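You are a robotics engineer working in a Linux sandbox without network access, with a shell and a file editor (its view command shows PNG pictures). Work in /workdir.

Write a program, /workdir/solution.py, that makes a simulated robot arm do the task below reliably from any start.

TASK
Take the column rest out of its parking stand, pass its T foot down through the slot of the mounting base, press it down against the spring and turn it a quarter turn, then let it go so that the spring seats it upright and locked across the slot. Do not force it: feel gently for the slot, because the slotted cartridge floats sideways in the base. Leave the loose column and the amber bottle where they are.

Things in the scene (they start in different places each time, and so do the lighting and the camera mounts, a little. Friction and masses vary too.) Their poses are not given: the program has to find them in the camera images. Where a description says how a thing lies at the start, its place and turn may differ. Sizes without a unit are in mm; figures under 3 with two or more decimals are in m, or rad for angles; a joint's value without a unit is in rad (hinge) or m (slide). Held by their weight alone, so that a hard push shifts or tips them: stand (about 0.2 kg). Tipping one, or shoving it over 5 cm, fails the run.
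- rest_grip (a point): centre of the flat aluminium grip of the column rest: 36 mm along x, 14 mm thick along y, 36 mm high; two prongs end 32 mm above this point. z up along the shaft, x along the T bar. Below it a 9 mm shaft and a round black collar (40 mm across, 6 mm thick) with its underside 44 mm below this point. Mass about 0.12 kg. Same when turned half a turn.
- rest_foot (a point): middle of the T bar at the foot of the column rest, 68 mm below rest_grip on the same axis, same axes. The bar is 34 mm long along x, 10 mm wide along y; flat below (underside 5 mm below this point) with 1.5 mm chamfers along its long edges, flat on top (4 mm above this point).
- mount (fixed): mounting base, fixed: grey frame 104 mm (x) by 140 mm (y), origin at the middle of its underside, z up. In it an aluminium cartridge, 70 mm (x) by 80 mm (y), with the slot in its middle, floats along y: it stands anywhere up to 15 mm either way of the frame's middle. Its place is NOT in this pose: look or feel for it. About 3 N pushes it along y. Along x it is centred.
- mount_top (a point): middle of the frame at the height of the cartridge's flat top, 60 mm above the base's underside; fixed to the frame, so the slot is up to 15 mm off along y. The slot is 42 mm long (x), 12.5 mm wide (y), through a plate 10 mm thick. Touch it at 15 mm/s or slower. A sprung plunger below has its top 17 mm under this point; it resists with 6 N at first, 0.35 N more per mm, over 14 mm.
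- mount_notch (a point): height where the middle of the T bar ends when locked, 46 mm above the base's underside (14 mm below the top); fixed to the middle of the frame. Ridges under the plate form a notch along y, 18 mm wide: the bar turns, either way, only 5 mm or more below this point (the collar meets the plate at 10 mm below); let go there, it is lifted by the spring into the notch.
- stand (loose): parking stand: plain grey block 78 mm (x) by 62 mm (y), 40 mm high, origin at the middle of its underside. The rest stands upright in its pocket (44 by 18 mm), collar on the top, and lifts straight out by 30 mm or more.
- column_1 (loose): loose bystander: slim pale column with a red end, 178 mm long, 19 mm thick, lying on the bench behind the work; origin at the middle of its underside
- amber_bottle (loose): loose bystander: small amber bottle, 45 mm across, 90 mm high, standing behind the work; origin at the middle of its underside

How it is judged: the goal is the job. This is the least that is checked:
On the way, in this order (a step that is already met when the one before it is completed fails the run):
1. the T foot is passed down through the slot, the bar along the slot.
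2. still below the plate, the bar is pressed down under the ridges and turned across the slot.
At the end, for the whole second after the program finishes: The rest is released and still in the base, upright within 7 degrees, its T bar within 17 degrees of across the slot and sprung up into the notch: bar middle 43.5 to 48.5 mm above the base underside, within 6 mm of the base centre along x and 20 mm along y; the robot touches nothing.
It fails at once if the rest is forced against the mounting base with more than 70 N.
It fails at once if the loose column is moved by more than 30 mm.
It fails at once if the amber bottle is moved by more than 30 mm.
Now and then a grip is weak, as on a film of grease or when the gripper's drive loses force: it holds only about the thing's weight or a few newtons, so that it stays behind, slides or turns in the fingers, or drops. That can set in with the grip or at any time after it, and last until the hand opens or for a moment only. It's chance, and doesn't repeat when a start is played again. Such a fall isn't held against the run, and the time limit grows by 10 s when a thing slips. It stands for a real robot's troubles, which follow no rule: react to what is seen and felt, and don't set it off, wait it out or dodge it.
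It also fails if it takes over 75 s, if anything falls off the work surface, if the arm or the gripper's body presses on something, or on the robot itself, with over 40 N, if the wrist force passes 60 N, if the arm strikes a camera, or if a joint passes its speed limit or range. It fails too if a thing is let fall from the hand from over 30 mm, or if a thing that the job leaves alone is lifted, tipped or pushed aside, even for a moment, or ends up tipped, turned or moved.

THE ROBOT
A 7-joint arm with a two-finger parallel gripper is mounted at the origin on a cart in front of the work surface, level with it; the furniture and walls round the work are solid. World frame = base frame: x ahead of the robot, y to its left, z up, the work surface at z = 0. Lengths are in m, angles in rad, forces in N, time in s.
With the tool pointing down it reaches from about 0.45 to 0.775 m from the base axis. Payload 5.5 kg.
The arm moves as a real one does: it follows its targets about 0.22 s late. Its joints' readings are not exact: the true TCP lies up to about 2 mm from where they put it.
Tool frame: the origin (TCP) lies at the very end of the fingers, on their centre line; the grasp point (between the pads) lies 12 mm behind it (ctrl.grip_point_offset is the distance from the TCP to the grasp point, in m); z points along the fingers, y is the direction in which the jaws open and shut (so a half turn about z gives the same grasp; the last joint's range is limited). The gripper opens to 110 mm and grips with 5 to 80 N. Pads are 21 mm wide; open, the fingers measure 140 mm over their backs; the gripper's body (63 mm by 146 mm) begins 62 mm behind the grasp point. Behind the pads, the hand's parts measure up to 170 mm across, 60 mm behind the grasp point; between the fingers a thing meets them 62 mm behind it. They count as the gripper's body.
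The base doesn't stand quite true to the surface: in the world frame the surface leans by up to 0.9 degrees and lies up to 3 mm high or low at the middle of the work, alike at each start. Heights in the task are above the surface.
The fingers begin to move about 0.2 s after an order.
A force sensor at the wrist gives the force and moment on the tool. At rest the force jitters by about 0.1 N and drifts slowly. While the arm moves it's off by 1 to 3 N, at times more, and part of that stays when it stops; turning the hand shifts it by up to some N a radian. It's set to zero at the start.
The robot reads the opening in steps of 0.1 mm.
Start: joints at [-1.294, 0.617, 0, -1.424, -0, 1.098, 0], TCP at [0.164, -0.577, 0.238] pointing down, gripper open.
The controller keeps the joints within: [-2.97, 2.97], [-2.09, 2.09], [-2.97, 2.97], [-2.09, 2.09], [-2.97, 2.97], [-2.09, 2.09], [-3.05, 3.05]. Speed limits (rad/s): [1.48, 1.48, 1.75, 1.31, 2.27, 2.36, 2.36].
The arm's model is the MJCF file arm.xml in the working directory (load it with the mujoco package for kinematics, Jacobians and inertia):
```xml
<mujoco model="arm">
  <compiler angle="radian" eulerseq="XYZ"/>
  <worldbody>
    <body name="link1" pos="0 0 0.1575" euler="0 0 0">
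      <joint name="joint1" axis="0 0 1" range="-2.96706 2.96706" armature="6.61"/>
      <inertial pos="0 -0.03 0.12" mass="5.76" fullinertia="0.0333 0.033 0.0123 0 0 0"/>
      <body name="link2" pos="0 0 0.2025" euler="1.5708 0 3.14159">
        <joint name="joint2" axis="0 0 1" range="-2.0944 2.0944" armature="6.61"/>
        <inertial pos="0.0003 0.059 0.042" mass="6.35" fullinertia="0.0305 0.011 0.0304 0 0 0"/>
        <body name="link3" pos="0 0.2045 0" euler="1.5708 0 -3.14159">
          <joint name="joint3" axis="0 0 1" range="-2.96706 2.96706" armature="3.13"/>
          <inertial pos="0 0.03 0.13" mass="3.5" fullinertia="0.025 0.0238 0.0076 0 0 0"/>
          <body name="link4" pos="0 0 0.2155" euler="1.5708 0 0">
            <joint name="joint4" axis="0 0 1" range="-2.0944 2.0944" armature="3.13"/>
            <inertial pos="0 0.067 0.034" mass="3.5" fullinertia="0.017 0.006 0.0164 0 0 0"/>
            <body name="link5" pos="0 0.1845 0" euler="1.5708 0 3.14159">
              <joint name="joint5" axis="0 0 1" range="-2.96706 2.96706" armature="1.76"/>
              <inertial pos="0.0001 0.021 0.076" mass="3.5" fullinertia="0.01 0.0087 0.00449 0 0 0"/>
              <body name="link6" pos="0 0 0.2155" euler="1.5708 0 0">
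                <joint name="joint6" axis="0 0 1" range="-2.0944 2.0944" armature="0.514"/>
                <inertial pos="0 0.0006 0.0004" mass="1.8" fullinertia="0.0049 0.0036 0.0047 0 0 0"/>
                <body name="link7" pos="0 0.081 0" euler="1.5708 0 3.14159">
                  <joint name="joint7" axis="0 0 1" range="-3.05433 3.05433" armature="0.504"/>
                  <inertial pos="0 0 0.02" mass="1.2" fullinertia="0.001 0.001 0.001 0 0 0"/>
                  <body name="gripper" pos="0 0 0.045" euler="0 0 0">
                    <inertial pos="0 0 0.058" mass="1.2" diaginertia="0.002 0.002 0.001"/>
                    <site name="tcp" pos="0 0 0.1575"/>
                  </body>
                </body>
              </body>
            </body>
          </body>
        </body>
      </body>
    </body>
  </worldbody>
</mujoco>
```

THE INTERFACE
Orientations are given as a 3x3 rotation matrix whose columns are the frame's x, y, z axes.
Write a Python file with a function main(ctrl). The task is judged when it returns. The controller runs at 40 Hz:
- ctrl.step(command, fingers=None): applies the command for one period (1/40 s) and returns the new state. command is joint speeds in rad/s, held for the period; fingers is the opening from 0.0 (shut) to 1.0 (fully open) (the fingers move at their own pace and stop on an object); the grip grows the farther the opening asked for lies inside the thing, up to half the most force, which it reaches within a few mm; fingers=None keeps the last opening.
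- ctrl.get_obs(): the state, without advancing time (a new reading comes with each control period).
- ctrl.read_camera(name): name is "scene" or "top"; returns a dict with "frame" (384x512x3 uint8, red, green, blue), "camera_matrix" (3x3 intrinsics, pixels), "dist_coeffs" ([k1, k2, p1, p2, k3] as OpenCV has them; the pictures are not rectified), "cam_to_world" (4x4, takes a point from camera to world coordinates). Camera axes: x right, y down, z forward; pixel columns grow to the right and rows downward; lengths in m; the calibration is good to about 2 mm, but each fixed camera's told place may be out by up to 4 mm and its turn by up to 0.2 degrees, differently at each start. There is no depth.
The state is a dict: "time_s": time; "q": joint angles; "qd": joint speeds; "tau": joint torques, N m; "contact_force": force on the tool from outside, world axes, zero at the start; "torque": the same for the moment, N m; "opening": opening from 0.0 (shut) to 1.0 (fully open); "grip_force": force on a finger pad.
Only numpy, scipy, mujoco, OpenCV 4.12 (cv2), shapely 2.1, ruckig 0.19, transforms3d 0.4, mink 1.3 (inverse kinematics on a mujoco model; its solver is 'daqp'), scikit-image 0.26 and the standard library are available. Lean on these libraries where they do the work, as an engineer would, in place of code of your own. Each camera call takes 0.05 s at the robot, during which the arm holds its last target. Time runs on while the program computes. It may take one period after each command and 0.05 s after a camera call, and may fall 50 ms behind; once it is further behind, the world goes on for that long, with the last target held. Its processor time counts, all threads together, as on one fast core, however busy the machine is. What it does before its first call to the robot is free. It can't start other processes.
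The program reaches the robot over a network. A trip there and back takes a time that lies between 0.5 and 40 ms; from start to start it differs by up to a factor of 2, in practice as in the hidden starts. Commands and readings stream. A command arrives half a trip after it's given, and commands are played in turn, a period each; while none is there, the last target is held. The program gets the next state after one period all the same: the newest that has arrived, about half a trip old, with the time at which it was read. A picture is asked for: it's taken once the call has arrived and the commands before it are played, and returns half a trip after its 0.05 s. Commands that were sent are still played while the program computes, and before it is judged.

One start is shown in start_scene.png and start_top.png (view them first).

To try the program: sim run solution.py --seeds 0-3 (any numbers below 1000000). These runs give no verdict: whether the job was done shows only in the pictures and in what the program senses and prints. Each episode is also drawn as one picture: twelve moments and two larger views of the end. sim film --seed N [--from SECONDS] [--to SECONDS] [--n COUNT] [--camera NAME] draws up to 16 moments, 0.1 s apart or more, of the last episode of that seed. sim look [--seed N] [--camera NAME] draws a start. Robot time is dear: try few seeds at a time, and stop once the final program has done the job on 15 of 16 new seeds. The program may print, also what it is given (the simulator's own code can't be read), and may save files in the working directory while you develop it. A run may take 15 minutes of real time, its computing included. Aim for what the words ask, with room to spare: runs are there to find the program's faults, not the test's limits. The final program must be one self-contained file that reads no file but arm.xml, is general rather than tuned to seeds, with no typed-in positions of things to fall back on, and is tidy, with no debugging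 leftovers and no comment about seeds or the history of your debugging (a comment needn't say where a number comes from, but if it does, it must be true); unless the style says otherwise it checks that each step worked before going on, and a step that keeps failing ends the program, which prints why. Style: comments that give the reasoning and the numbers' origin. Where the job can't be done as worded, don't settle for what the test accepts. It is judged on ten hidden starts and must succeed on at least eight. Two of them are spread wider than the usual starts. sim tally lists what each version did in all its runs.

View /workdir/start_scene.png

View /workdir/start_top.png

```bash
cd /workdir; ls -la; sim --help; sim run --help; sim look --help; sim film --help; nproc; python -V
```

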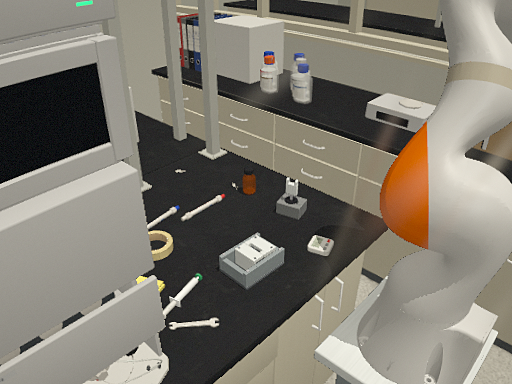

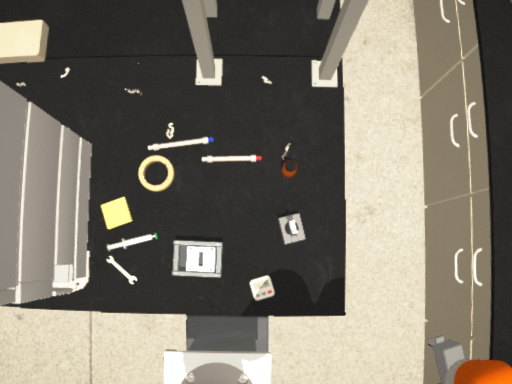

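```text
total 592
drwxr-xr-x  3 agent agent   4096 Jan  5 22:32 .
drwxr-xr-x 23 root  root    4096 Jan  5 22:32 ..
-rw-r--r--  1 agent agent   2241 Jan  1  1970 arm.xml
drwxr-xr-x  2 agent agent   4096 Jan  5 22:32 pics
-rw-r--r--  1 agent agent 322151 Jan  1  1970 start_scene.png
-rw-r--r--  1 agent agent 264957 Jan  1  1970 start_top.png
usage: sim [-h] {run,look,film,tally} ...

positional arguments:
  {run,look,film,tally}

options:
  -h, --help            show this help message and exit
usage: sim run [-h] [--seeds SEEDS] [--film] program

positional arguments:
  program

options:
  -h, --help     show this help message and exit
  --seeds SEEDS
  --film
usage: sim look [-h] [--seed SEED] [--camera CAMERA]

options:
  -h, --help       show this help message and exit
  --seed SEED
  --camera CAMERA
usage: sim film [-h] [--seed SEED] [--from START] [--to STOP] [--n N]
                [--camera CAMERA]

options:
  -h, --help       show this help message and exit
  --seed SEED
  --from START
  --to STOP
  --n N
  --camera CAMERA
4
Python 3.13.15
```

```bash
cd /workdir; mkdir -p data; cat > grab.py <<'E'
import numpy as np, pickle, os, time
def main(ctrl):
    d={n:[ctrl.read_camera(n) for _ in range(3)] for n in ("scene","top")}
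    d['obs']=ctrl.get_obs()
    k="%d"%(abs(d['top'][0]['cam_to_world'][0][3])*1e7)
    pickle.dump(d,open(f'/workdir/data/{k}.pkl','wb'))
    print(k, d['obs'], ctrl.grip_point_offset, [a for a in dir(ctrl) if a[0]!='_'])
    for n in ("scene","top"): print({a:b for a,b in d[n][0].items() if a!='frame'})
E
time sim run grab.py --seeds 0-1; sim look --seed 2; ls pics data
```

```text
seed 0: ran (1.63 s)
  peaks (forces smoothed over 0.04 s; joint_speed as a share of its limit): {'wrist_N': 0.03, 'joint_speed': 0.0}
  printed:
    4690263 {'time_s': 0.3333, 'q': array([-1.29399570e+00,  6.17295503e-01, -4.34310434e-06, -1.42439663e+00,
            2.05699245e-06,  1.09829650e+00, -5.69273225e-06]), 'qd': array([ 0.00012277, -0.00064854,  0.00125811, -0.00047989,  0.00055818,
           -0.00013414, -0.00107951]), 'tau': array([-3.68768351e-01, -6.00977370e+01, -5.99836799e-01,  2.47217161e+01,
           -7.10558042e-01,  6.46405259e-02, -9.47501368e-03]), 'contact_force': array([-0.04839589,  0.20565507, -0.18640898]), 'torque': array([ 0.00134856,  0.00374788, -0.00525379]), 'grip_force': 0.0, 'opening': 1.0004524886877828} 0.0125 ['IKError', 'get_obs', 'grip_point_offset', 'read_camera', 'step']
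    {'camera_matrix': array([[427.11691198,   0.        , 255.59761466],
           [  0.        , 427.11691198, 192.97448874],
           [  0.        ,   0.        ,   1.        ]]), 'dist_coeffs': array([-0.14016594,  0.        ,  0.        ,  0.        ,  0.        ]), 'cam_to_world': array([[-0.73615358, -0.34000612,  0.58521257, -0.14993131],
           [-0.67622316,  0.40563015, -0.61496863,  0.64932389],
           [-0.02828677, -0.84844565, -0.5285261 ,  0.72125941],
           [ 0.        ,  0.        ,  0.        ,  1.        ]])}
    {'camera_matrix': array([[503.19022648,   0.        , 249.36499738],
           [  0.        , 503.19022648, 198.78144973],
           [  0.        ,   0.        ,   1.        ]]), 'dist_coeffs': array([-0.20632041,  0.        ,  0.        ,  0.        ,  0.        ]), 'cam_to_world': array([[ 4.09074118e-03, -9.95630134e-01,  9.32947014e-02,
             4.69026321e-01],
           [-9.99991625e-01, -4.08435977e-03,  2.59342205e-04,
            -7.42606660e-02],
           [ 1.22840211e-04, -9.32949810e-02, -9.95638504e-01,
             1.46855549e+00],
           [ 0.00000000e+00,  0.00000000e+00,  0.00000000e+00,
             1.00000000e+00]])}
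seed 1: ran (1.62 s)
  peaks (forces smoothed over 0.04 s; joint_speed as a share of its limit): {'wrist_N': 0.03, 'joint_speed': 0.0}
  printed:
    4712928 {'time_s': 0.325, 'q': array([-1.29399822e+00,  6.17303356e-01, -2.18537312e-06, -1.42439707e+00,
            2.17359676e-06,  1.09829885e+00, -4.67487323e-06]), 'qd': array([-7.40417312e-05,  1.36963280e-03,  5.13858403e-06,  2.53512352e-04,
           -3.32006770e-05,  1.60732429e-03, -8.52486911e-04]), 'tau': array([-4.10784839e-01, -6.00707506e+01, -6.09308201e-01,  2.47327432e+01,
           -6.17407864e-01,  2.39556249e-02, -2.37859977e-02]), 'contact_force': array([-0.01732464,  0.09856888, -0.02196001]), 'torque': array([-0.00037308,  0.00638193, -0.0042017 ]), 'grip_force': 0.0, 'opening': 1.0004524886877828} 0.0125 ['IKError', 'get_obs', 'grip_point_offset', 'read_camera', 'step']
    {'camera_matrix': array([[427.11691198,   0.        , 255.59761466],
           [  0.        , 427.11691198, 192.97448874],
           [  0.        ,   0.        ,   1.        ]]), 'dist_coeffs': array([-0.14016594,  0.        ,  0.        ,  0.        ,  0.        ]), 'cam_to_world': array([[-0.70943044, -0.36764734,  0.6012852 , -0.13465224],
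           [-0.70471198,  0.38149352, -0.5982004 ,  0.66711682],
           [-0.00945962, -0.84811445, -0.5297286 ,  0.72596181],
           [ 0.        ,  0.        ,  0.        ,  1.        ]])}
    {'camera_matrix': array([[503.19022648,   0.        , 249.36499738],
           [  0.        , 503.19022648, 198.78144973],
           [  0.        ,   0.        ,   1.        ]]), 'dist_coeffs': array([-0.20632041,  0.        ,  0.        ,  0.        ,  0.        ]), 'cam_to_world': array([[-0.01938664, -0.99735819,  0.07000569,  0.47129283],
           [-0.99980298,  0.0190405 , -0.00560845, -0.08570141],
           [ 0.00426069, -0.07010063, -0.99753083,  1.46565375],
           [ 0.        ,  0.        ,  0.        ,  1.        ]])}
2 run
picture: /workdir/pics/look_1.png
data:
4690263.pkl
4712928.pkl

pics:
look_1.png

real	0m4.950s
user	0m0.028s
sys	0m0.000s
```

```bash
cd /workdir; rm data/*; cat > grab.py <<'E'
import numpy as np, pickle
def main(ctrl):
    d={n:[ctrl.read_camera(n) for _ in range(4)] for n in ("scene","top")}
    k="%d"%(abs(d['top'][0]['cam_to_world'][0][3])*1e7)
    pickle.dump(d,open(f'/workdir/data/{k}.pkl','wb'))
    print("KEY",k)
E
cat > grab.sh <<'E'
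sim run grab.py --seeds $1 | awk '/^seed/{s=$2; sub(":","",s)} /KEY/{system("mv data/"$2".pkl data/s"s".pkl")}'
E
sh grab.sh 0-23; ls data
cat > crops.py <<'E'
import pickle,cv2,numpy as np,sys
def proj(c,P):
    T=np.linalg.inv(c['cam_to_world']); return cv2.projectPoints(np.array(P,float).reshape(-1,3),cv2.Rodrigues(T[:3,:3])[0],T[:3,3],c['camera_matrix'],c['dist_coeffs'])[0][:,0]
for n in ('top','scene'):
    t=[]
    for s in range(24):
        d=pickle.load(open(f'data/s{s}.pkl','rb'))[n]
        u,v=proj(d[0],[.6,-.1,0])[0].astype(int)
        im=cv2.resize(cv2.getRectSubPix(d[0]['frame'],(240,180),(int(u),int(v))),None,fx=1.5,fy=1.5,interpolation=cv2.INTER_CUBIC)
        cv2.putText(im,str(s),(5,20),0,.6,(255,255,0));t.append(im)
    print(np.std([x['frame'].astype(float) for x in d],0).mean())
    cv2.imwrite(f'pics/all_{n}.png',np.vstack([np.hstack(t[i:i+4]) for i in range(0,24,4)])[...,::-1])
E
python crops.py
```

View /workdir/pics/all_top.png

View /workdir/pics/all_scene.png

View /workdir/pics/look_1.png

```text
s0.pkl
s1.pkl
s10.pkl
s11.pkl
s12.pkl
s13.pkl
s14.pkl
s15.pkl
s16.pkl
s17.pkl
s18.pkl
s19.pkl
s2.pkl
s20.pkl
s21.pkl
s22.pkl
s23.pkl
s3.pkl
s4.pkl
s5.pkl
s6.pkl
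s7.pkl
s8.pkl
s9.pkl
0.8239233287737524
1.3372717799011236
```

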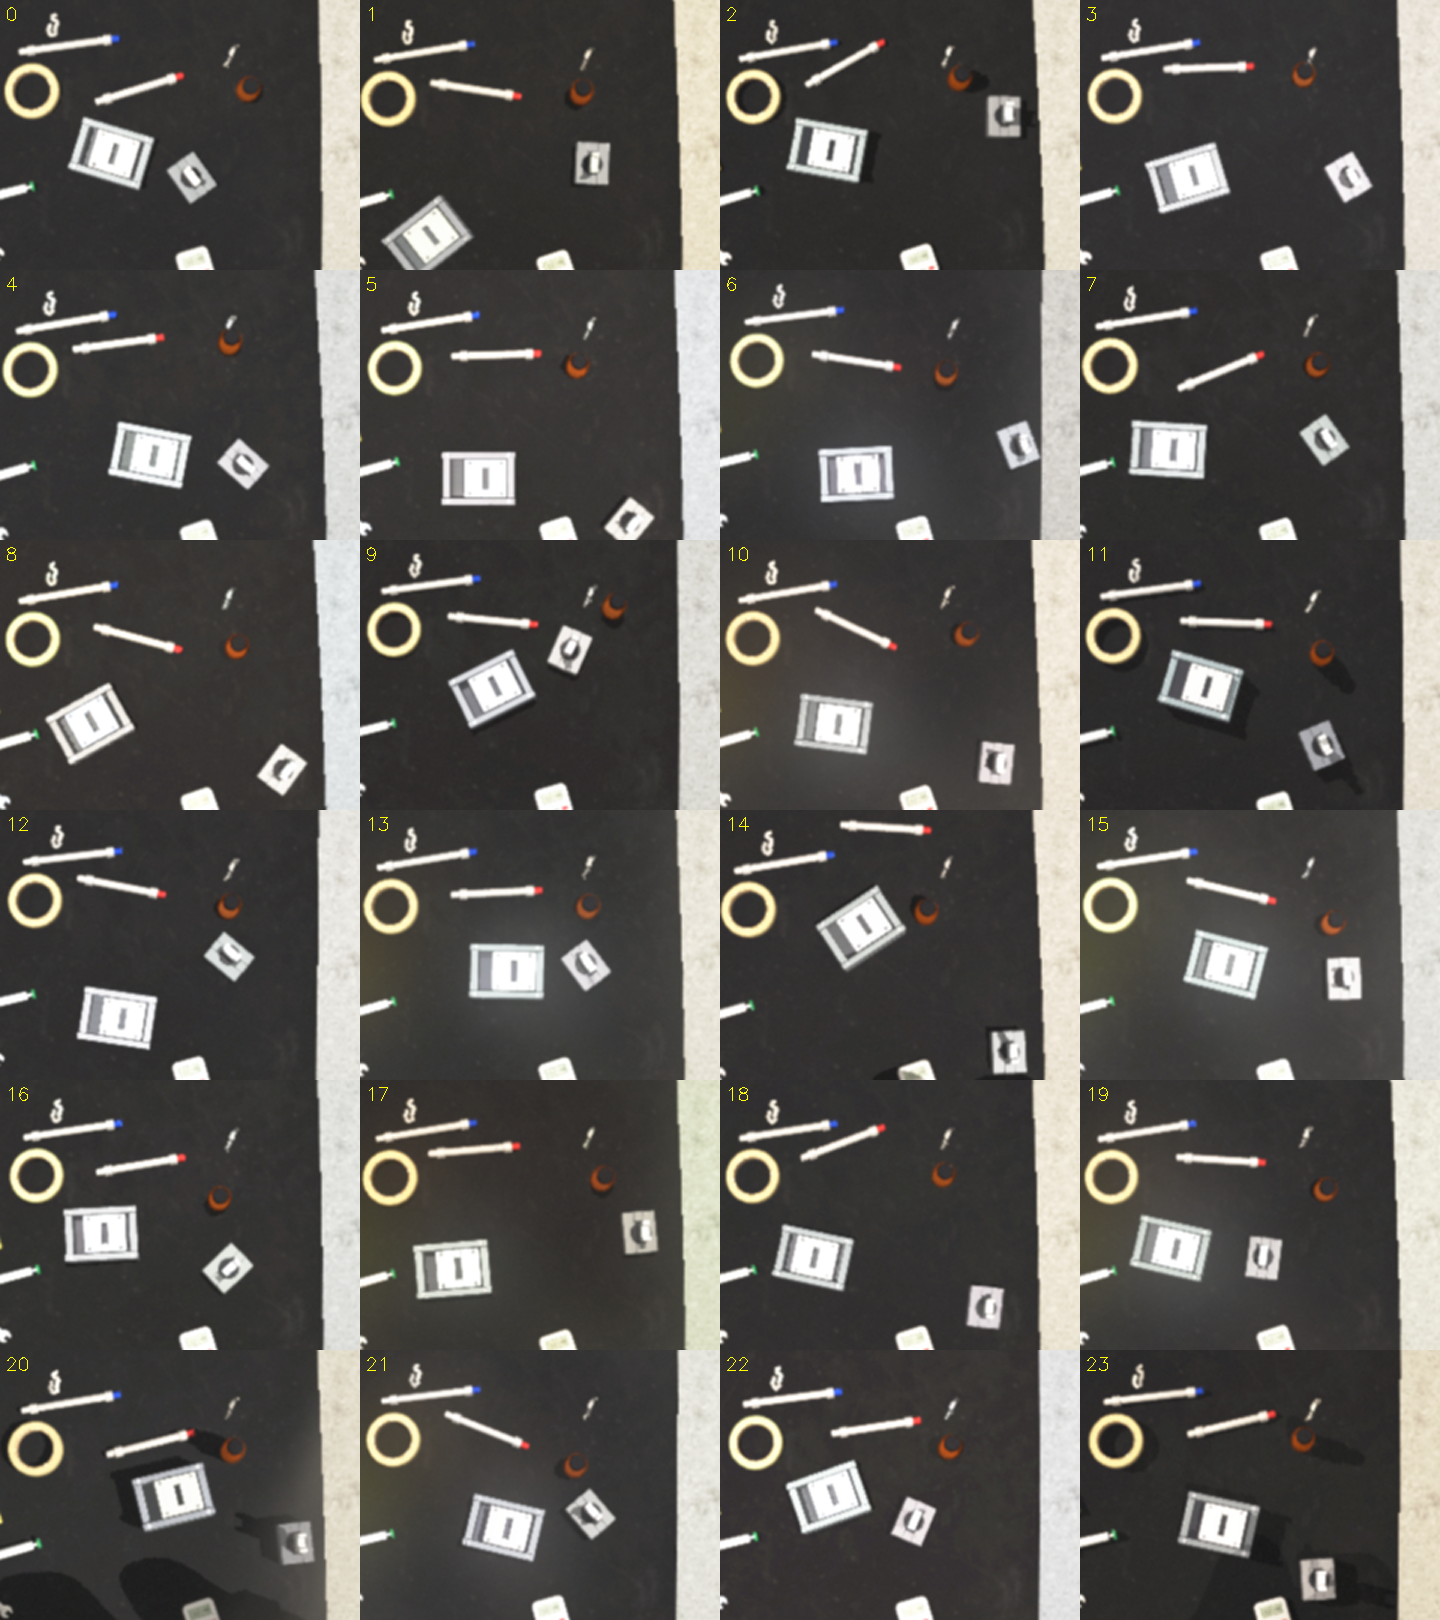

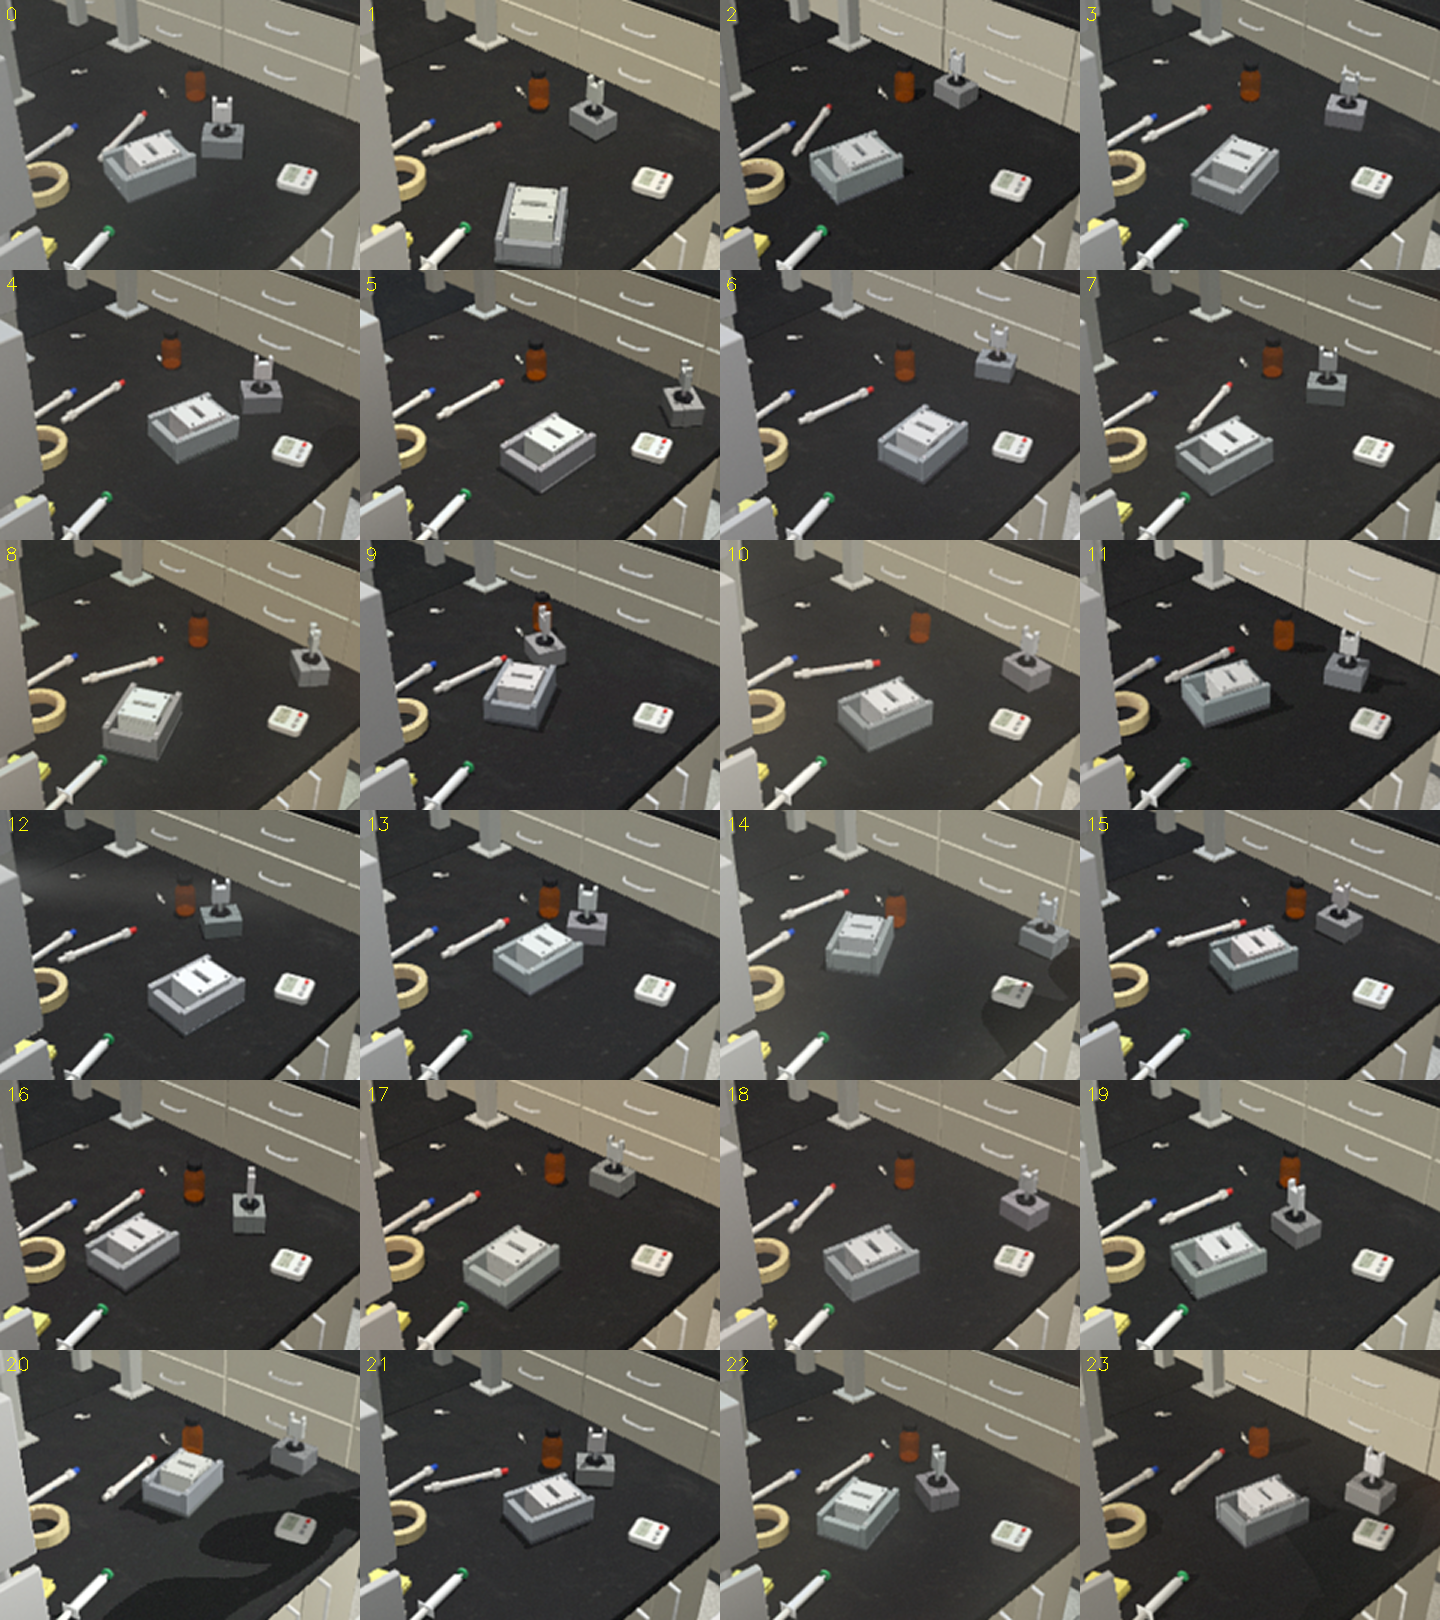

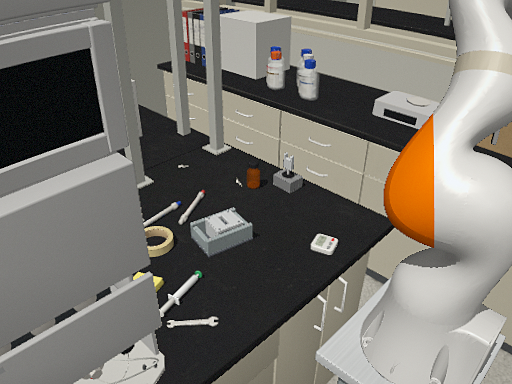

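```bash
cd /workdir; cat > z.py <<'E'
import pickle,cv2,numpy as np,sys
from crops import proj
t=[]
for s,n,(a,b) in [(13,'top',(180,155)),(13,'scene',(195,130)),(19,'top',(130,170)),(19,'scene',(170,165)),(20,'top',(240,165)),(0,'scene',(170,150))]:
    d=pickle.load(open(f'data/s{s}.pkl','rb'))[n]
    u,v=proj(d[0],[.6,-.1,0])[0].astype(int)
    f=np.mean([x['frame'] for x in d],0).astype(np.uint8)
    t.append(cv2.resize(cv2.getRectSubPix(f,(121,75),(int(u-120+a/1.5),int(v-90+b/1.5))),None,fx=7,fy=7,interpolation=cv2.INTER_NEAREST))
cv2.imwrite(f'pics/z.png',np.vstack([np.hstack(t[i:i+2]) for i in range(0,6,2)])[...,::-1])
E
python z.py
```

View /workdir/pics/z.png

```text
0.8239233287737524
1.3372717799011236
```

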